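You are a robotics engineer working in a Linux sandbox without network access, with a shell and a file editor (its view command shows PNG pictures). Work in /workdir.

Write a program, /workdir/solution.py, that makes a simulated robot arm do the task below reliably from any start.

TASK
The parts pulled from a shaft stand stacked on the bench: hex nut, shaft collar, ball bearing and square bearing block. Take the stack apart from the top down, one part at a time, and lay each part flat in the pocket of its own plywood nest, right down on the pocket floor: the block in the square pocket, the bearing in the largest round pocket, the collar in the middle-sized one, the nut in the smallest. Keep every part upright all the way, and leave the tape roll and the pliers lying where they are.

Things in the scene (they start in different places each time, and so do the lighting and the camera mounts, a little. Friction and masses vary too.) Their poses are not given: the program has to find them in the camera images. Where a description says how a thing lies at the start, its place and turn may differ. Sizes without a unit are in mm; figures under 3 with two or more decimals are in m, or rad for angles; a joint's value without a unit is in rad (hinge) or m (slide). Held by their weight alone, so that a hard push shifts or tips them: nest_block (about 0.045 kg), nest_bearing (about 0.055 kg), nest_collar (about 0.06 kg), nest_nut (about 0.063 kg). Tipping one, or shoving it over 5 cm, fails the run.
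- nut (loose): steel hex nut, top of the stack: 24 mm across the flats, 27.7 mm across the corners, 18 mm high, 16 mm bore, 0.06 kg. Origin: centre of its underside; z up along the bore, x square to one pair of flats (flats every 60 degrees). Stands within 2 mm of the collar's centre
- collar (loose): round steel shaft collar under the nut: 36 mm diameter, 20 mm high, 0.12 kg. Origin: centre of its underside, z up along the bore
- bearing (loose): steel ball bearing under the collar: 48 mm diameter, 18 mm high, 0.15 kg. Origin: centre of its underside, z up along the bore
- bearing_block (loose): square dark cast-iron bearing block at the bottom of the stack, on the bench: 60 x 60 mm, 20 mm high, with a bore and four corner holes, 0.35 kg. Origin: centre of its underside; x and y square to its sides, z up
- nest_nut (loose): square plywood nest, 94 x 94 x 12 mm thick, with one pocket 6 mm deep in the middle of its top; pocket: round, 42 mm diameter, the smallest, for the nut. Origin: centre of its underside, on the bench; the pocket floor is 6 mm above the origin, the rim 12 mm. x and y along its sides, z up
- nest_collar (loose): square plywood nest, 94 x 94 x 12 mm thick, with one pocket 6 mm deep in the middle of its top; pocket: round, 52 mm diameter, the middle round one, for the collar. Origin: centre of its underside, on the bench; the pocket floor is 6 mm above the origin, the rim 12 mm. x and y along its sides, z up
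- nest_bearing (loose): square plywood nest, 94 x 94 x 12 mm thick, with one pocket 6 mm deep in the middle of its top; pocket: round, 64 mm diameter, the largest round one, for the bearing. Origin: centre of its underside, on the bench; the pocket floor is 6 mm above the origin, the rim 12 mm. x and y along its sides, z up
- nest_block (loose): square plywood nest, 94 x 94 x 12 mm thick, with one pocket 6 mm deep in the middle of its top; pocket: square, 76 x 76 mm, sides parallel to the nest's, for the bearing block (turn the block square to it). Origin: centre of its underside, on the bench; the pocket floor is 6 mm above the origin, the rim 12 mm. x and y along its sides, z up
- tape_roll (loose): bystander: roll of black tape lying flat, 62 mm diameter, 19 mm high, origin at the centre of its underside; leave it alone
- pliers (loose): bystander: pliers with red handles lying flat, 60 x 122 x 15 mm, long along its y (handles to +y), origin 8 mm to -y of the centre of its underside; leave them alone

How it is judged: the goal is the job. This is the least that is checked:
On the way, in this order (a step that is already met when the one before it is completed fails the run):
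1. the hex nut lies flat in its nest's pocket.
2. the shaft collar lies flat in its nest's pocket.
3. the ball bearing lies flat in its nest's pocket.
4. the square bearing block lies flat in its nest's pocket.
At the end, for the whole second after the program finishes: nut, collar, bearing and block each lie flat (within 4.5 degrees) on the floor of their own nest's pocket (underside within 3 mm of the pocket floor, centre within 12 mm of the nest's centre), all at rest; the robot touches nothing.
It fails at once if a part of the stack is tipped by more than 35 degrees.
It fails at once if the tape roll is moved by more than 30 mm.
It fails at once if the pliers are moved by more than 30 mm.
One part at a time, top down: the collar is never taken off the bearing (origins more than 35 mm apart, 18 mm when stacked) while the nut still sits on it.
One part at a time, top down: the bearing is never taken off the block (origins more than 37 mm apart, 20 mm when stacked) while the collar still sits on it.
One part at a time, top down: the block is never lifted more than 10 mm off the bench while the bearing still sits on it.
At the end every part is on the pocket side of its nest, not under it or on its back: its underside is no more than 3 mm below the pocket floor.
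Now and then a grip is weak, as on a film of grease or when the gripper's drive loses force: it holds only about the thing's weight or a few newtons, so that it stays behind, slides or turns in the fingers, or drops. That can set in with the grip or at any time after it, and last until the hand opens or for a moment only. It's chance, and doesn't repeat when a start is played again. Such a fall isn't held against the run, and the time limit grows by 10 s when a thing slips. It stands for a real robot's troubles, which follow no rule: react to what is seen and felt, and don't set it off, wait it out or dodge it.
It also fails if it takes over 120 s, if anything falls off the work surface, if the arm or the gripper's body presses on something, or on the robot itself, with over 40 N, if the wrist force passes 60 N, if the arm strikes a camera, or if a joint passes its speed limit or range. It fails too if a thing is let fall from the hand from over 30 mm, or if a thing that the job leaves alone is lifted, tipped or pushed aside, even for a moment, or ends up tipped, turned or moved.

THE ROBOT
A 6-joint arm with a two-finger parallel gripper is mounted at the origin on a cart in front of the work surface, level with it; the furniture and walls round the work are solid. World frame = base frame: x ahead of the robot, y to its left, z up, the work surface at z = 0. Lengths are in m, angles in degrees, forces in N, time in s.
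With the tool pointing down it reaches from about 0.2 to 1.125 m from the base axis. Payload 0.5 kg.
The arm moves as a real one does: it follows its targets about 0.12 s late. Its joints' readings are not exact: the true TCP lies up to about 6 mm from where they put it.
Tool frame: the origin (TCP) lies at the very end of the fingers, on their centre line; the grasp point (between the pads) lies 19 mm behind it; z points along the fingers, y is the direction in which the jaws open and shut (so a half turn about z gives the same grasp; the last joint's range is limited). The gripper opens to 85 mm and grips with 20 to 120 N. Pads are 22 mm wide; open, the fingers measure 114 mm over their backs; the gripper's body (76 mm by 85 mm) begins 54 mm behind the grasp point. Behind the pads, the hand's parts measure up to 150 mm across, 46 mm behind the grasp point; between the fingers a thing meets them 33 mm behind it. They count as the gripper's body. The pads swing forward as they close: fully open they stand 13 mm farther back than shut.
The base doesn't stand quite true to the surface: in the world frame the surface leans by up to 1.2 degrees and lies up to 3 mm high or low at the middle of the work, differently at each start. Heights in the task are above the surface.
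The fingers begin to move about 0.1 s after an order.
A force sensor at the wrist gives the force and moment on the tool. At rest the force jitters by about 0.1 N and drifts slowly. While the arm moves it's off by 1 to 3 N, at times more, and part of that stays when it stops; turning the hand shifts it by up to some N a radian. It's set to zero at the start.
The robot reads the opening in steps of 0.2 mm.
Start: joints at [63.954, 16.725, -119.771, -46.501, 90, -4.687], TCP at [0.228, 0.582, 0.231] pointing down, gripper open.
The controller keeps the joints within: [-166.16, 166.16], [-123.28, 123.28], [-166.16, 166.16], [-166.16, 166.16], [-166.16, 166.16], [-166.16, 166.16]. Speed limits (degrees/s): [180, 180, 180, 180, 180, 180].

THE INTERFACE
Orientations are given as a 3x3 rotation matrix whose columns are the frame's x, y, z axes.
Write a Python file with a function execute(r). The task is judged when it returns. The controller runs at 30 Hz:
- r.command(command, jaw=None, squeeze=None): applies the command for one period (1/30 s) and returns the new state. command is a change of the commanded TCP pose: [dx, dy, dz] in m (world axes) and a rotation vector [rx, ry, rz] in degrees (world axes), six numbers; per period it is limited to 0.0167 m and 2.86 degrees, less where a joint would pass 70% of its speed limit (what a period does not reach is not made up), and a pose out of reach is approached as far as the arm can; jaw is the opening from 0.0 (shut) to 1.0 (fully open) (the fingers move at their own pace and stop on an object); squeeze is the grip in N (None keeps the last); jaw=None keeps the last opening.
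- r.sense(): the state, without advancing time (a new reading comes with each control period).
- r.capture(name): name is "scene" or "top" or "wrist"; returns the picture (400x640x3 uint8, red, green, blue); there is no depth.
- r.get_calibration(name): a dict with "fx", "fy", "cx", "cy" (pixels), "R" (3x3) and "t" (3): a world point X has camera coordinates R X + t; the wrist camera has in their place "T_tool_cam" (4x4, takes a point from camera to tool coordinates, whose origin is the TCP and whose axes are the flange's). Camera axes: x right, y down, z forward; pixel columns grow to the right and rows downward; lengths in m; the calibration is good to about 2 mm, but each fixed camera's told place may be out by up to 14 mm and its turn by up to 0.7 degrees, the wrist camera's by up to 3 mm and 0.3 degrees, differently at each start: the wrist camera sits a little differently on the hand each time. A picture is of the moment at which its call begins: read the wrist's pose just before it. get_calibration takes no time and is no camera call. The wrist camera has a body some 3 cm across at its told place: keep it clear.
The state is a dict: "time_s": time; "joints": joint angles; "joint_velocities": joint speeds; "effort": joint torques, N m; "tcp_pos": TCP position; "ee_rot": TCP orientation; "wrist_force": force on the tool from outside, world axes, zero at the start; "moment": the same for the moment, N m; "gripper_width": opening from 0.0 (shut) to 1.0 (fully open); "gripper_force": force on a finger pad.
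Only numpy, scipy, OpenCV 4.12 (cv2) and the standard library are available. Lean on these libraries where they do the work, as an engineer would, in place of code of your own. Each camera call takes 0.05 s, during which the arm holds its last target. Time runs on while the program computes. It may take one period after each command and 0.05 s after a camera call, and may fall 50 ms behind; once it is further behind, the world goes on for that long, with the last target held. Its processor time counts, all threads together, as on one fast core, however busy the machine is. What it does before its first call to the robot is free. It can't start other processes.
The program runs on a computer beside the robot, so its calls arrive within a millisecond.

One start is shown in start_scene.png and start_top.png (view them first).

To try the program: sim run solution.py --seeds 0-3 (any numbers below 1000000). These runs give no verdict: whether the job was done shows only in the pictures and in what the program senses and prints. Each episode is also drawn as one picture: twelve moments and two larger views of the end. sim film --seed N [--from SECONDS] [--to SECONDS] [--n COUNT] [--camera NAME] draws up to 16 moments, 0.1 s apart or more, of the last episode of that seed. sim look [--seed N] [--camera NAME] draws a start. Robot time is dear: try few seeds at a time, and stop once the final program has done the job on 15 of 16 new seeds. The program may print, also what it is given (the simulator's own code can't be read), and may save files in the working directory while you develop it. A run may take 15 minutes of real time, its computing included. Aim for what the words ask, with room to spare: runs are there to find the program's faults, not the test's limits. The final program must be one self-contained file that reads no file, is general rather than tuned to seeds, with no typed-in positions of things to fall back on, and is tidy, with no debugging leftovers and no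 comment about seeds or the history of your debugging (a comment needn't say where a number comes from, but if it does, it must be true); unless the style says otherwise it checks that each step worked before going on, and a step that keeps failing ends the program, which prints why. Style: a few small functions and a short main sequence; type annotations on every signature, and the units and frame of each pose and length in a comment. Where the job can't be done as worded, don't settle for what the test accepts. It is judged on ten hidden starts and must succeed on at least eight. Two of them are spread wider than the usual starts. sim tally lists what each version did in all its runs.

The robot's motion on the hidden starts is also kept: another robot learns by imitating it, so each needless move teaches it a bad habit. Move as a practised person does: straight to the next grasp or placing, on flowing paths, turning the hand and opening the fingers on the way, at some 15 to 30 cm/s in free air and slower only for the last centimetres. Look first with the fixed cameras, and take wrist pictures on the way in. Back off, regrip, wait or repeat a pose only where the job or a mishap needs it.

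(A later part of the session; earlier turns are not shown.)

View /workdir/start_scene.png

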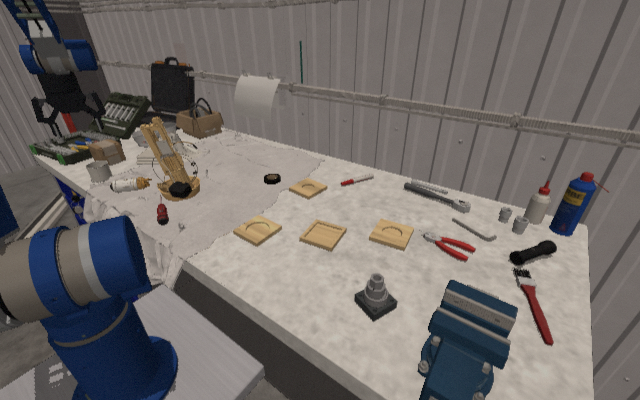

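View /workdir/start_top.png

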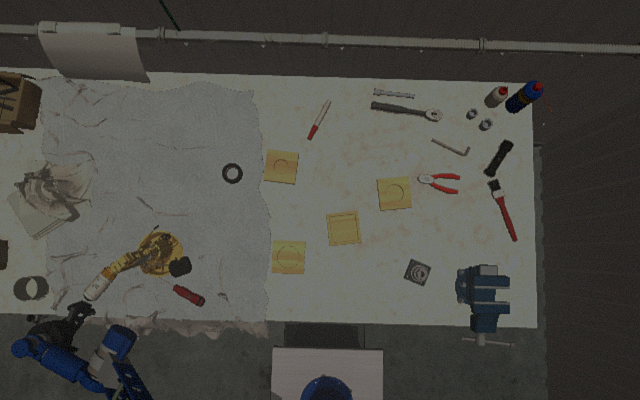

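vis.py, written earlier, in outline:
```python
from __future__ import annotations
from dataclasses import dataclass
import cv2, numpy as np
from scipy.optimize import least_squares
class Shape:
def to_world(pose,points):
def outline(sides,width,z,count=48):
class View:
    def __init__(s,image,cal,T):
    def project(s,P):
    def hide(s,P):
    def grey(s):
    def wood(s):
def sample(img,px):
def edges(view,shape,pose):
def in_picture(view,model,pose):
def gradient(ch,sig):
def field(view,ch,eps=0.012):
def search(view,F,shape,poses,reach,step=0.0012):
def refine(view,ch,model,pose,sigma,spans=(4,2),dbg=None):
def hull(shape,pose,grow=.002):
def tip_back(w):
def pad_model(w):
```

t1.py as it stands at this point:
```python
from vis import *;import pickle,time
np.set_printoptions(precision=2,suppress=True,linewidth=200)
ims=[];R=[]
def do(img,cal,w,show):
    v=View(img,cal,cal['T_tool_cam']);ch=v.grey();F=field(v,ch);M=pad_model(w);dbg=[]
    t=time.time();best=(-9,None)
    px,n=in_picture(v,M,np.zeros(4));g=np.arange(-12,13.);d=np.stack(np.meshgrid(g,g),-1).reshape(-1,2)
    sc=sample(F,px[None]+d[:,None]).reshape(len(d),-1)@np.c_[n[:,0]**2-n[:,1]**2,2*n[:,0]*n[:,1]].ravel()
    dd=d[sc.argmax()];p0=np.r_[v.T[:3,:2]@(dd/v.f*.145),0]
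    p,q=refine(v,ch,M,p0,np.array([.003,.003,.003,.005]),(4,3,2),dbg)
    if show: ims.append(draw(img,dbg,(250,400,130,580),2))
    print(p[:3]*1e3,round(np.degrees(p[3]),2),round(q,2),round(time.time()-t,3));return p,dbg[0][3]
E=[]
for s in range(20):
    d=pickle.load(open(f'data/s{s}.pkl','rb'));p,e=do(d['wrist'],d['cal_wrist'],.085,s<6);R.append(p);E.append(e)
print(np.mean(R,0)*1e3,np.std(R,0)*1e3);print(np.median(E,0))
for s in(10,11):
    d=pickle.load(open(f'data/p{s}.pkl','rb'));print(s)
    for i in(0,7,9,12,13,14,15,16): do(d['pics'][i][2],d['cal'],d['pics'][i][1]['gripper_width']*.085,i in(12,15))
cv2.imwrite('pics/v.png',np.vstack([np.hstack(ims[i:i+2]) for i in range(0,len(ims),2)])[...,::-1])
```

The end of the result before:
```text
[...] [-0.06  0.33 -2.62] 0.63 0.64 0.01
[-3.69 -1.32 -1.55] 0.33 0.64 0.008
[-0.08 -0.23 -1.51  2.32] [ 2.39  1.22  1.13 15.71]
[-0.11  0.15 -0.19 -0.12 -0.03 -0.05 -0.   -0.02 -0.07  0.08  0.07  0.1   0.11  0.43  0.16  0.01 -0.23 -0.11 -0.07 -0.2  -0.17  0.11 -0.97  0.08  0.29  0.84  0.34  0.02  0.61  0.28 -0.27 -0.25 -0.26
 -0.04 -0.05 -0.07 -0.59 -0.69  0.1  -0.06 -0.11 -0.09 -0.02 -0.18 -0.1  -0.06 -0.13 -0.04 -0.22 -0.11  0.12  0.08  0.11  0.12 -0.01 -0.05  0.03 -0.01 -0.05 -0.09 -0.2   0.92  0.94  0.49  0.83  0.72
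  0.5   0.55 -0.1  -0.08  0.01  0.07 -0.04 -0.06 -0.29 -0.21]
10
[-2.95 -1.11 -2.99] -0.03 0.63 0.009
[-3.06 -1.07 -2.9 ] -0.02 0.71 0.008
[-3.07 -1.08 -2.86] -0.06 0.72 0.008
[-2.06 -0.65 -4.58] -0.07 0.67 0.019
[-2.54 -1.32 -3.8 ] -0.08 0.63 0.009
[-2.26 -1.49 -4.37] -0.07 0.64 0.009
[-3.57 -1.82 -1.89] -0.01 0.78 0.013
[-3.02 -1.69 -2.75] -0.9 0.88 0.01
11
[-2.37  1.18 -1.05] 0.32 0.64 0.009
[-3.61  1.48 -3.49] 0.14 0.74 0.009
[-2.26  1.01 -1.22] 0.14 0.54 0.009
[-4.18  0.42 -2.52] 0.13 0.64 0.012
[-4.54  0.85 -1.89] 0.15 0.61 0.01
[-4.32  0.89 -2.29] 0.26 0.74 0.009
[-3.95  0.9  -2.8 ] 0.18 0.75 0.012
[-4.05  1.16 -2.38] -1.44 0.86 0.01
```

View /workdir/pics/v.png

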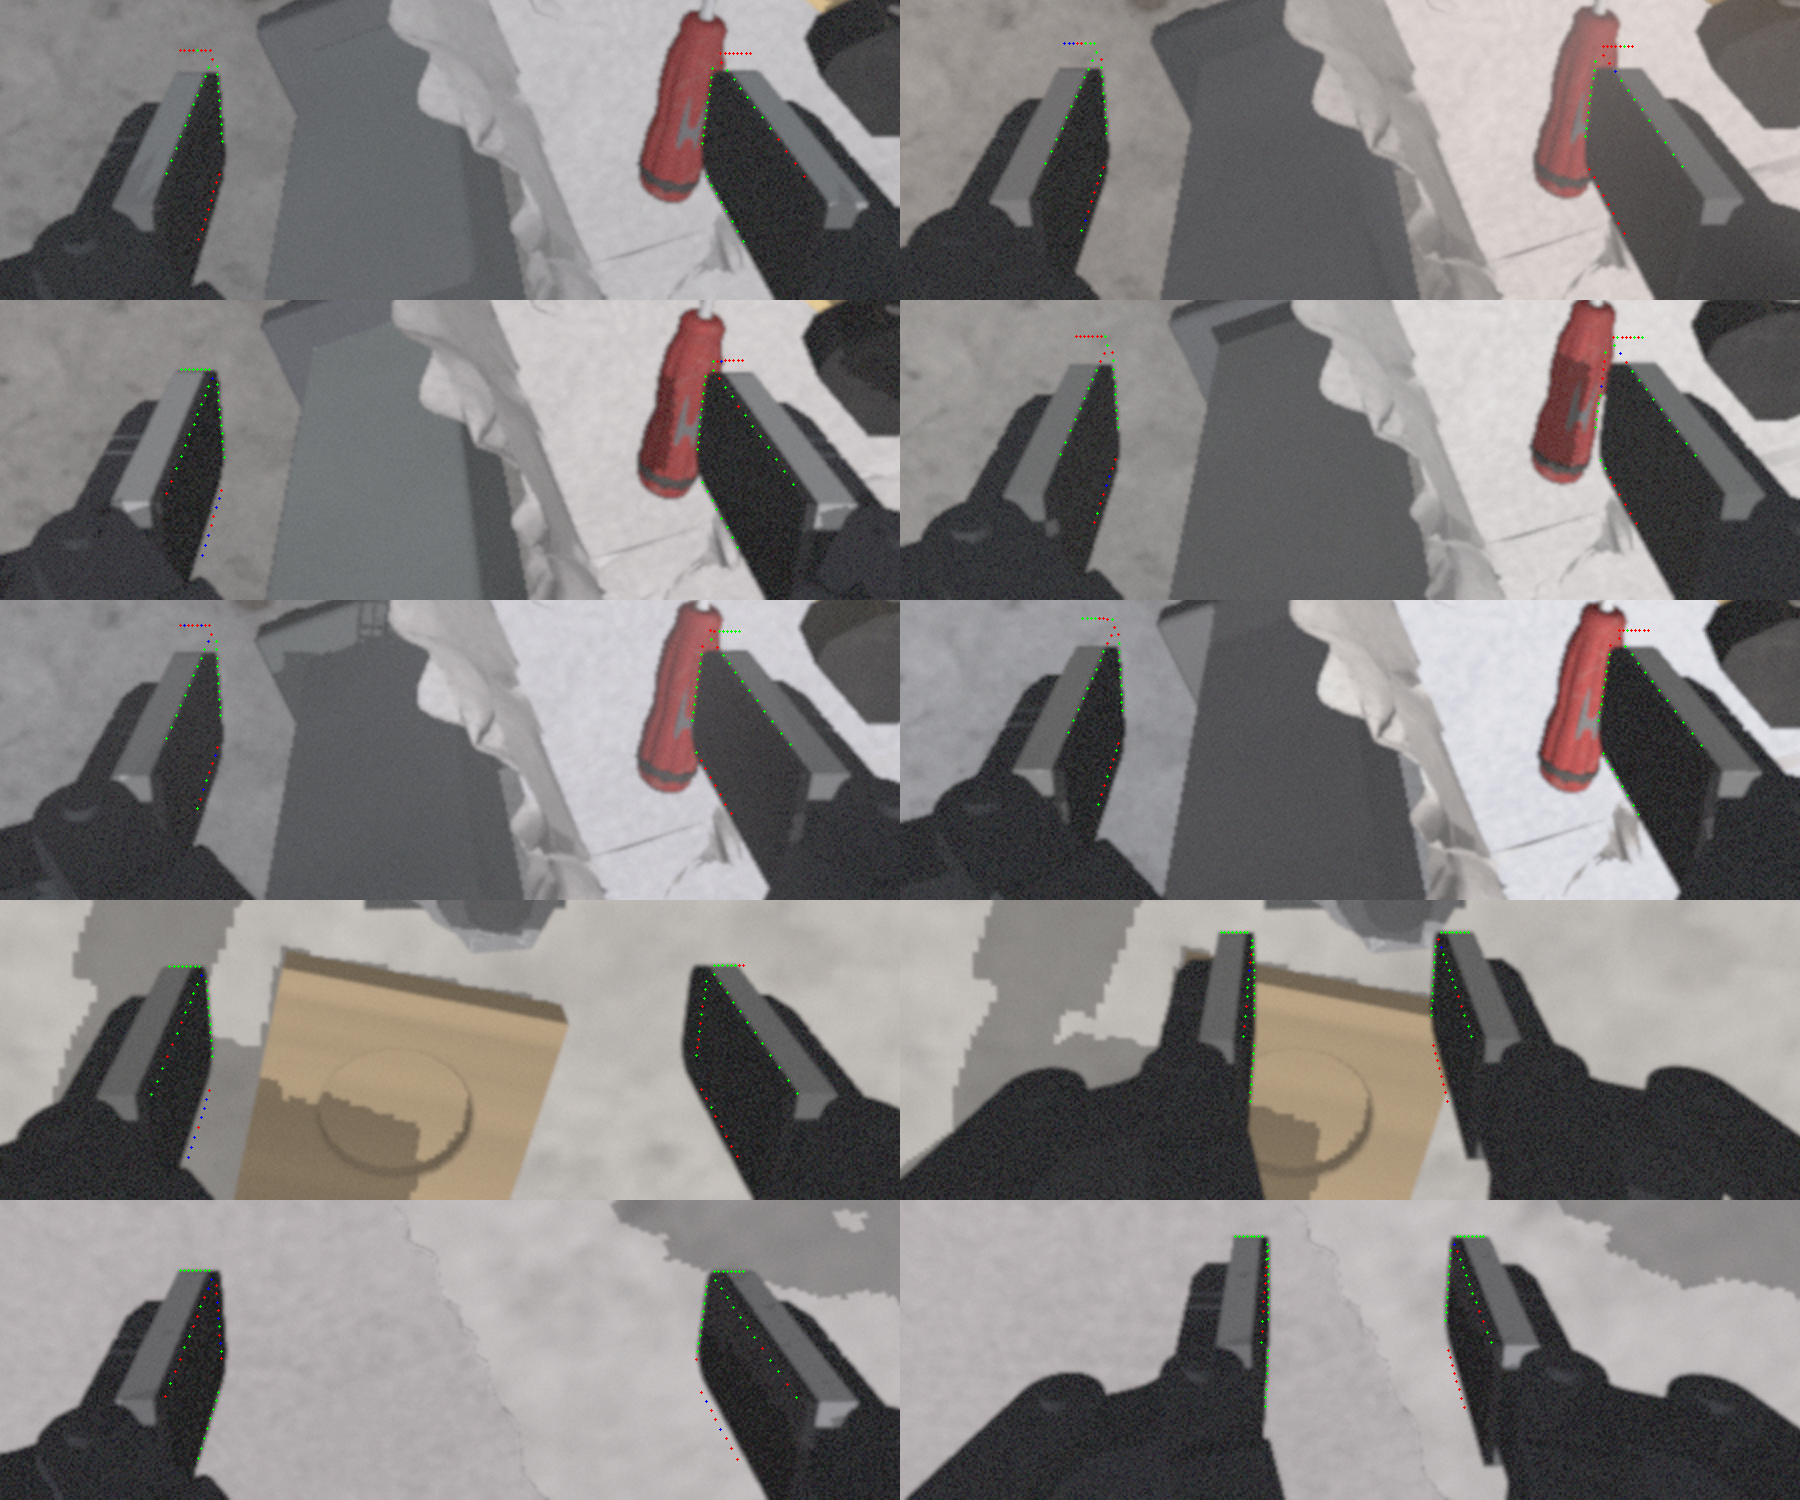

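```bash
cd /workdir; cat > t1.py <<'E'
from vis import *;import pickle,time
np.set_printoptions(precision=2,suppress=True,linewidth=200)
def pad_model(w,G):
    z=-tip_back(w);P=[];T=[]
    for s in(-1,1):
        y=s*w/2
        for a,b,n in[((G[0],y+s*G[1],z-.003),(G[2],y+s*G[1],z-.030),10),((.005,y,z),(-.006,y,z),10),((-G[3],y,z-.005),(-G[4],y,z-.018),6),((G[5],y+s*.001,z),(G[5],y+s*.005,z),8)]:
            P.append(np.linspace(a,b,n));d=np.subtract(b,a);T.append(np.tile(d/np.linalg.norm(d),(n,1)))
    return np.vstack(P),np.vstack(T)
def do(img,cal,w,G,show=False,pr=True):
    v=View(img,cal,cal['T_tool_cam']);ch=v.grey();F=field(v,ch);M=pad_model(w,G);dbg=[]
    px,n=in_picture(v,M,np.zeros(4));g=np.arange(-12,13.);d=np.stack(np.meshgrid(g,g),-1).reshape(-1,2)
    sc=sample(F,px[None]+d[:,None]).reshape(len(d),-1)@np.c_[n[:,0]**2-n[:,1]**2,2*n[:,0]*n[:,1]].ravel()
    dd=d[sc.argmax()];p0=np.r_[v.T[:3,:2]@(dd/v.f*.145),0]
    p,q=refine(v,ch,M,p0,np.array([.003,.003,.003,.004]),(5,3,2),dbg)
    if show: ims.append(draw(img,dbg,(250,400,130,580),2))
    if pr:print(p[:3]*1e3,round(np.degrees(p[3]),2),round(q,2))
    px,n=in_picture(v,M,p)
    return p,(v,px-n*dbg[0][3][:,None],n,dbg[0][2])
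G=np.array([.009,.0013,.011,.0095,.0105,.0085]);ims=[]
D=[pickle.load(open(f'data/s{s}.pkl','rb')) for s in range(20)]
for it in range(4):
    O=[do(d['wrist'],d['cal_wrist'],.085,G,it==3 and s<6,it==3) for s,d in enumerate(D)]
    def res(u):
        P=pad_model(.085,u[:6])[0];ps=u[6:].reshape(-1,4)
        return np.concatenate([((v.project(to_world(p,P))-t)*n).sum(1)*w for p,(_,(v,t,n,w)) in zip(ps,O)]+[(ps/[.002,.002,.002,.003]).ravel()*.3])
    r=least_squares(res,np.r_[G,np.ravel([o[0] for o in O])],loss='cauchy',f_scale=.5,x_scale=.001,max_nfev=15);G=r.x[:6];print('G',G*1e3,r.x[6:].reshape(-1,4).mean(0)*1e3,r.x[6:].reshape(-1,4).std(0)*1e3)
for s in(10,11):
    d=pickle.load(open(f'data/p{s}.pkl','rb'));print(s)
    for i in(0,7,9,12,13,14,15,16): do(d['pics'][i][2],d['cal'],d['pics'][i][1]['gripper_width']*.085,G,i in(12,15))
cv2.imwrite('pics/v.png',np.vstack([np.hstack(ims[i:i+2]) for i in range(0,len(ims),2)])[...,::-1])
E
python3 t1.py
cat > t2.py <<'E'
from vis import *;import pickle,time
np.set_printoptions(precision=1,suppress=True,linewidth=200)
def view(d,i):
    tag,st,im=d['pics'][i];T=np.eye(4);T[:3,:3]=st['ee_rot'];T[:3,3]=st['tcp_pos']
    v=View(im,d['cal'],T@d['cal']['T_tool_cam']);return v
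f=lambda p:np.r_[p[:3]*1e3,np.degrees(p[3])]
ims=[]
for s in (10,11):
    d=pickle.load(open(f'data/p{s}.pkl','rb'));S=d['S']
    for i in range(5,13):
        t=time.time();v=view(d,i);ch=v.grey();F=field(v,ch);dbg=[]
        q0,p=search(v,F,BLOCK,[np.r_[S[:2],0,S[2]+a] for a in(-.07,0,.07)],.03,.0015)
        free=v.free.copy()
        for sh,z in((BEARING,.02),(COLLAR,.038),(NUT,.058)): v.hide(hull(sh,p+[0,0,z,0]))
        p,q=refine(v,ch,edges(v,BLOCK,p),p,np.array([.005,.005,.008,.1]),(4,3,2),dbg)
        v.free=free
        n0,n=search(v,F,NUT,[p+[0,0,.058,a] for a in np.radians(np.arange(-30,30,7.5))],.005,.0007)
        n,nq=refine(v,ch,edges(v,NUT,n),n,np.array([.002,.002,.0002,.1]),(2,),dbg)
        print(s,i,d['pics'][i][1]['tcp_pos']*1e3,f(p),round(q0,2),round(q,2),'nut',f(n-p),round(n0,2),round(nq,2),round(time.time()-t,3))
        if i in(7,9,12): ims.append(draw(v.image,dbg,(70,270,240,440)))
    for i in range(19,34):
      for N in d['N']:
        v=view(d,i);p=np.r_[N[:2],0,N[2]];c=v.project(p[:3])
        if not(100<c[0]<540 and 50<c[1]<250):continue
        t=time.time();ch=v.wood();F=field(v,ch);dbg=[]
        q0,p=search(v,F,NEST,[p],.03,.0015)
        p,q=refine(v,ch,edges(v,NEST,p),p,np.array([.005,.005,.008,.1]),(4,3,2),dbg)
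        print(s,i,d['pics'][i][0],d['pics'][i][1]['tcp_pos']*1e3,f(p),round(q0,2),round(q,2),round(time.time()-t,3))
        if i in(23,28,33) and abs(c[0]-340)<60: ims.append(cv2.resize(draw(v.image,dbg,(30,270,220,460)),(600,600),interpolation=cv2.INTER_AREA))
cv2.imwrite('pics/v2.png',np.vstack([np.hstack(ims[i:i+3]) for i in range(0,12,3)])[...,::-1])
E
python3 t2.py
```

View /workdir/pics/v.png

View /workdir/pics/v2.png

```text
G [ 9.44  1.38  9.73 11.71 11.8   7.59] [ 0.15  0.02 -2.19  1.09] [1.22 1.15 1.28 3.21]
G [ 9.75  1.32  9.92 11.57 11.63  7.7 ] [ 0.03  0.02 -2.18  0.97] [1.22 1.15 1.28 3.17]
G [ 9.69  1.32  9.84 11.66 11.72  7.62] [ 0.02 -0.02 -2.02  0.93] [1.11 1.18 1.3  3.09]
[-1.04  1.11 -2.35] -0.2 0.97
[-0.61 -1.85 -1.96] -0.1 0.99
[-1.65  0.61 -1.3 ] 0.29 0.99
[ 0.78  0.29 -2.97] -0.1 0.97
[1.07 0.21 0.85] -0.18 0.99
[ 2.51  0.91 -0.26] 0.11 0.99
[ 0.53  1.07 -3.77] -0.17 0.97
[ 0.53 -0.67 -2.44] -0.19 0.97
[-0.16 -0.84 -2.47] 0.24 0.99
[ 0.62  1.37 -2.2 ] 0.09 0.99
[-1.29 -1.69 -0.12] -0.09 0.94
[-1.85  1.   -0.83] 0.08 0.94
[ 1.61 -0.   -3.53] 0.07 0.99
[ 0.5   1.67 -2.77] 0.13 0.97
[-0.64  0.94 -2.04] 0.08 0.96
[-0.25 -3.13 -1.05] -0.12 0.79
[-0.88 -0.31 -3.11] 0.25 0.99
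[ 2.32 -0.29 -3.52] 0.24 0.99
[-1.01  0.69 -3.86] 0.35 0.99
[-0.27 -1.31 -1.58] 0.29 0.99
G [ 9.63  1.35  9.78 11.66 11.73  7.61] [ 0.06 -0.01 -2.07  0.92] [1.2  1.22 1.27 3.16]
10
[-1.29 -1.69 -0.11] -0.11 0.93
[-1.24 -1.67 -0.29] -0.04 1.0
[-1.24 -1.68 -0.27] -0.09 0.99
[-1.26 -1.67 -0.27] -0.06 1.0
[-1.11 -1.68 -0.45] -0.09 0.99
[-0.89 -1.71 -0.83] 0.04 0.99
[-0.85 -1.74 -0.73] -0.01 0.99
[-0.65 -1.69 -1.04] -0.43 0.99
11
[-1.85  1.02 -0.83] 0.07 0.94
[-1.79  1.   -1.05] 0.2 1.0
[-1.76  1.   -1.09] 0.18 1.0
[-1.76  1.   -1.07] 0.18 0.99
[-1.61  1.   -1.28] 0.18 0.99
[-1.3   0.96 -1.72] 0.26 0.97
[-1.3   0.97 -1.55] 0.17 0.97
[-2.21  1.29  0.1 ] -0.27 0.91
10 5 [428.4 128.3 322.4] [ 529.7 -104.4   -5.4    7.5] 0.81 0.85 nut [-0.7 -2.7 58.   6.6] 0.82 0.78 0.027
10 6 [484.7  -4.8 282.5] [ 529.3 -101.     2.8    7.5] 0.89 0.75 nut [-1.3 -1.9 58.   6.1] 0.8 0.77 0.026
10 7 [521.2 -77.7 215.1] [ 527.5 -101.8   -2.1    7.7] 0.82 0.81 nut [-0.4 -3.1 58.   7.1] 0.6 0.89 0.024
10 8 [526.3 -92.1 165.6] [ 526.9 -102.4   -4.1    7.6] 0.84 0.83 nut [-0.5 -2.6 58.   6. ] 0.59 0.88 0.025
10 9 [526.5 -92.2 161.4] [ 526.9 -102.5   -4.4    7.6] 0.81 0.87 nut [-0.5 -2.6 58.   6.4] 0.57 0.83 0.022
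10 10 [526.9 -92.3 145.9] [ 526.7 -102.5   -4.4    7.6] 0.8 0.8 nut [-0.5 -2.6 58.   6.3] 0.61 0.84 0.023
10 11 [525.8 -92.  102.3] [ 526.9 -102.4   -3.9    7.8] 0.76 0.78 nut [-0.8 -2.6 58.1  5.2] 0.73 0.9 0.022
10 12 [526.3 -92.6 100.9] [ 526.8 -102.5   -4.1    7.7] 0.74 0.72 nut [-0.7 -2.6 58.2  5.6] 0.74 0.94 0.022
10 20 nest [574.7 -82.  101.3] [654.1 -73.   -4.6  15.1] 0.56 0.65 0.011
10 21 nest [631.2 -69.6 101.2] [654.2 -73.2  -4.5  15.1] 0.84 0.87 0.011
10 22 nest [655.  -64.4 101.1] [654.2 -73.4  -4.7  15.1] 0.82 0.73 0.01
10 23 neststill [655.5 -64.3 101.1] [654.1 -73.4  -4.7  15. ] 0.81 0.77 0.011
10 24 nest [653.3 -56.9  99.5] [654.2 -73.3  -4.6  15.1] 0.82 0.82 0.011
10 25 nest [617.5  -1.3 100.3] [654.7 -73.   -4.6  15.2] 0.83 0.71 0.011
10 26 nest [573.1  71.8 101.2] [551.8  95.3  -1.1  11.9] 0.81 0.83 0.01
10 27 nest [554.3 102.8 101.1] [551.7  95.3  -1.7  11.9] 0.87 0.73 0.011
10 28 neststill [553.9 103.5 101.2] [551.8  95.4  -1.7  11.9] 0.88 0.73 0.011
10 29 nest [549.1 108.8 101.2] [551.6  95.4  -1.9  11.9] 0.89 0.78 0.012
10 30 nest [515.8 146.1 101.2] [552.4  95.7  -1.4  12. ] 0.89 1.0 0.012
10 31 nest [471.6 195.5 101.1] [552.6  95.5  -2.2  12.1] 0.6 0.7 0.011
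10 31 nest [471.6 195.5 101.1] [449.1 208.8  -0.   14.1] 0.79 0.78 0.011
10 32 nest [452.9 216.5 101.1] [449.3 208.8  -0.3  14. ] 0.86 0.8 0.011
10 33 neststill [452.5 216.9 101.1] [449.4 208.8  -0.2  14.1] 0.86 0.8 0.01
11 5 [393.3 287.7 320. ] [489.8 142.8  -6.3 -29.1] 0.83 0.4 nut [ 0.4 -0.7 58.  -5. ] 0.68 0.54 0.025
11 6 [441.7 201.1 286.2] [488.7 142.  -18.6 -27.8] 0.93 0.78 nut [ 0.3  0.3 58.  -7.3] 0.56 0.59 0.023
11 7 [468.5 154.5 214.6] [488.3 145.4 -12.7 -27.9] 0.92 0.72 nut [ 0.1  1.2 58.  -7.1] 0.82 0.78 0.021
11 8 [473.4 144.8 168.7] [487.9 146.5 -10.5 -27.7] 0.85 0.88 nut [ 0.1  1.2 58.  -7.4] 0.81 0.82 0.021
11 9 [472.6 144.6 161.5] [488.  146.5  -9.5 -27.8] 0.83 0.85 nut [ 0.   1.3 58.  -6.9] 0.77 0.81 0.021
11 10 [473.  144.7 146. ] [488.  146.5 -10.6 -27.6] 0.84 0.9 nut [-0.   1.3 58.  -6.8] 0.79 0.8 0.021
11 11 [471.9 144.5 102.4] [488.2 146.7  -9.  -27.8] 0.84 0.87 nut [ 0.   1.2 58.1 -7. ] 0.83 0.88 0.021
11 12 [472.4 144.6 101. ] [488.2 146.7  -8.6 -27.8] 0.84 0.87 nut [ 0.   1.1 58.1 -6.9] 0.84 0.86 0.02
11 21 nest [597.3 154.4 101.5] [644.9 150.4  -7.2  10.1] 0.92 0.92 0.012
11 22 nest [627.6 154.5 101.2] [644.6 149.7  -6.7   9.9] 0.87 0.8 0.011
11 23 neststill [628.5 154.  101.1] [644.4 149.7  -6.7   9.9] 0.88 0.8 0.011
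11 24 nest [628.4 136.7  99. ] [643.8 147.5  -8.    9.9] 0.88 0.78 0.011
11 25 nest [609.3  12.9  98.2] [642.5 146.5  -7.9   9.8] 0.68 0.57 0.012
11 26 nest [ 582.9 -152.    98.9] [ 589.  -234.5   -1.5    0.1] 0.71 0.83 0.011
11 27 nest [ 574.9 -224.7  102.7] [ 587.7 -233.5   -4.3    0.3] 0.84 0.8 0.012
11 28 neststill [ 575.1 -226.3  101.2] [ 587.7 -233.1   -4.2    0.3] 0.83 0.8 0.012
11 29 nest [ 573.4 -218.3   98.8] [ 587.2 -232.4   -4.7    0.2] 0.87 0.8 0.011
11 30 nest [ 551.2 -134.2  100. ] [ 587.5 -229.8   -3.9    0.3] 0.84 0.77 0.012
11 31 nest [522.8 -26.6 100.4] [524.8  16.2  -4.1   1.4] 0.74 0.6 0.012
11 32 nest [510.7  19.7 101.1] [524.2  16.3  -6.2   1.6] 0.8 0.8 0.011
11 33 neststill [510.5  20.8 101.2] [524.3  16.1  -6.2   1.7] 0.79 0.8 0.011
```

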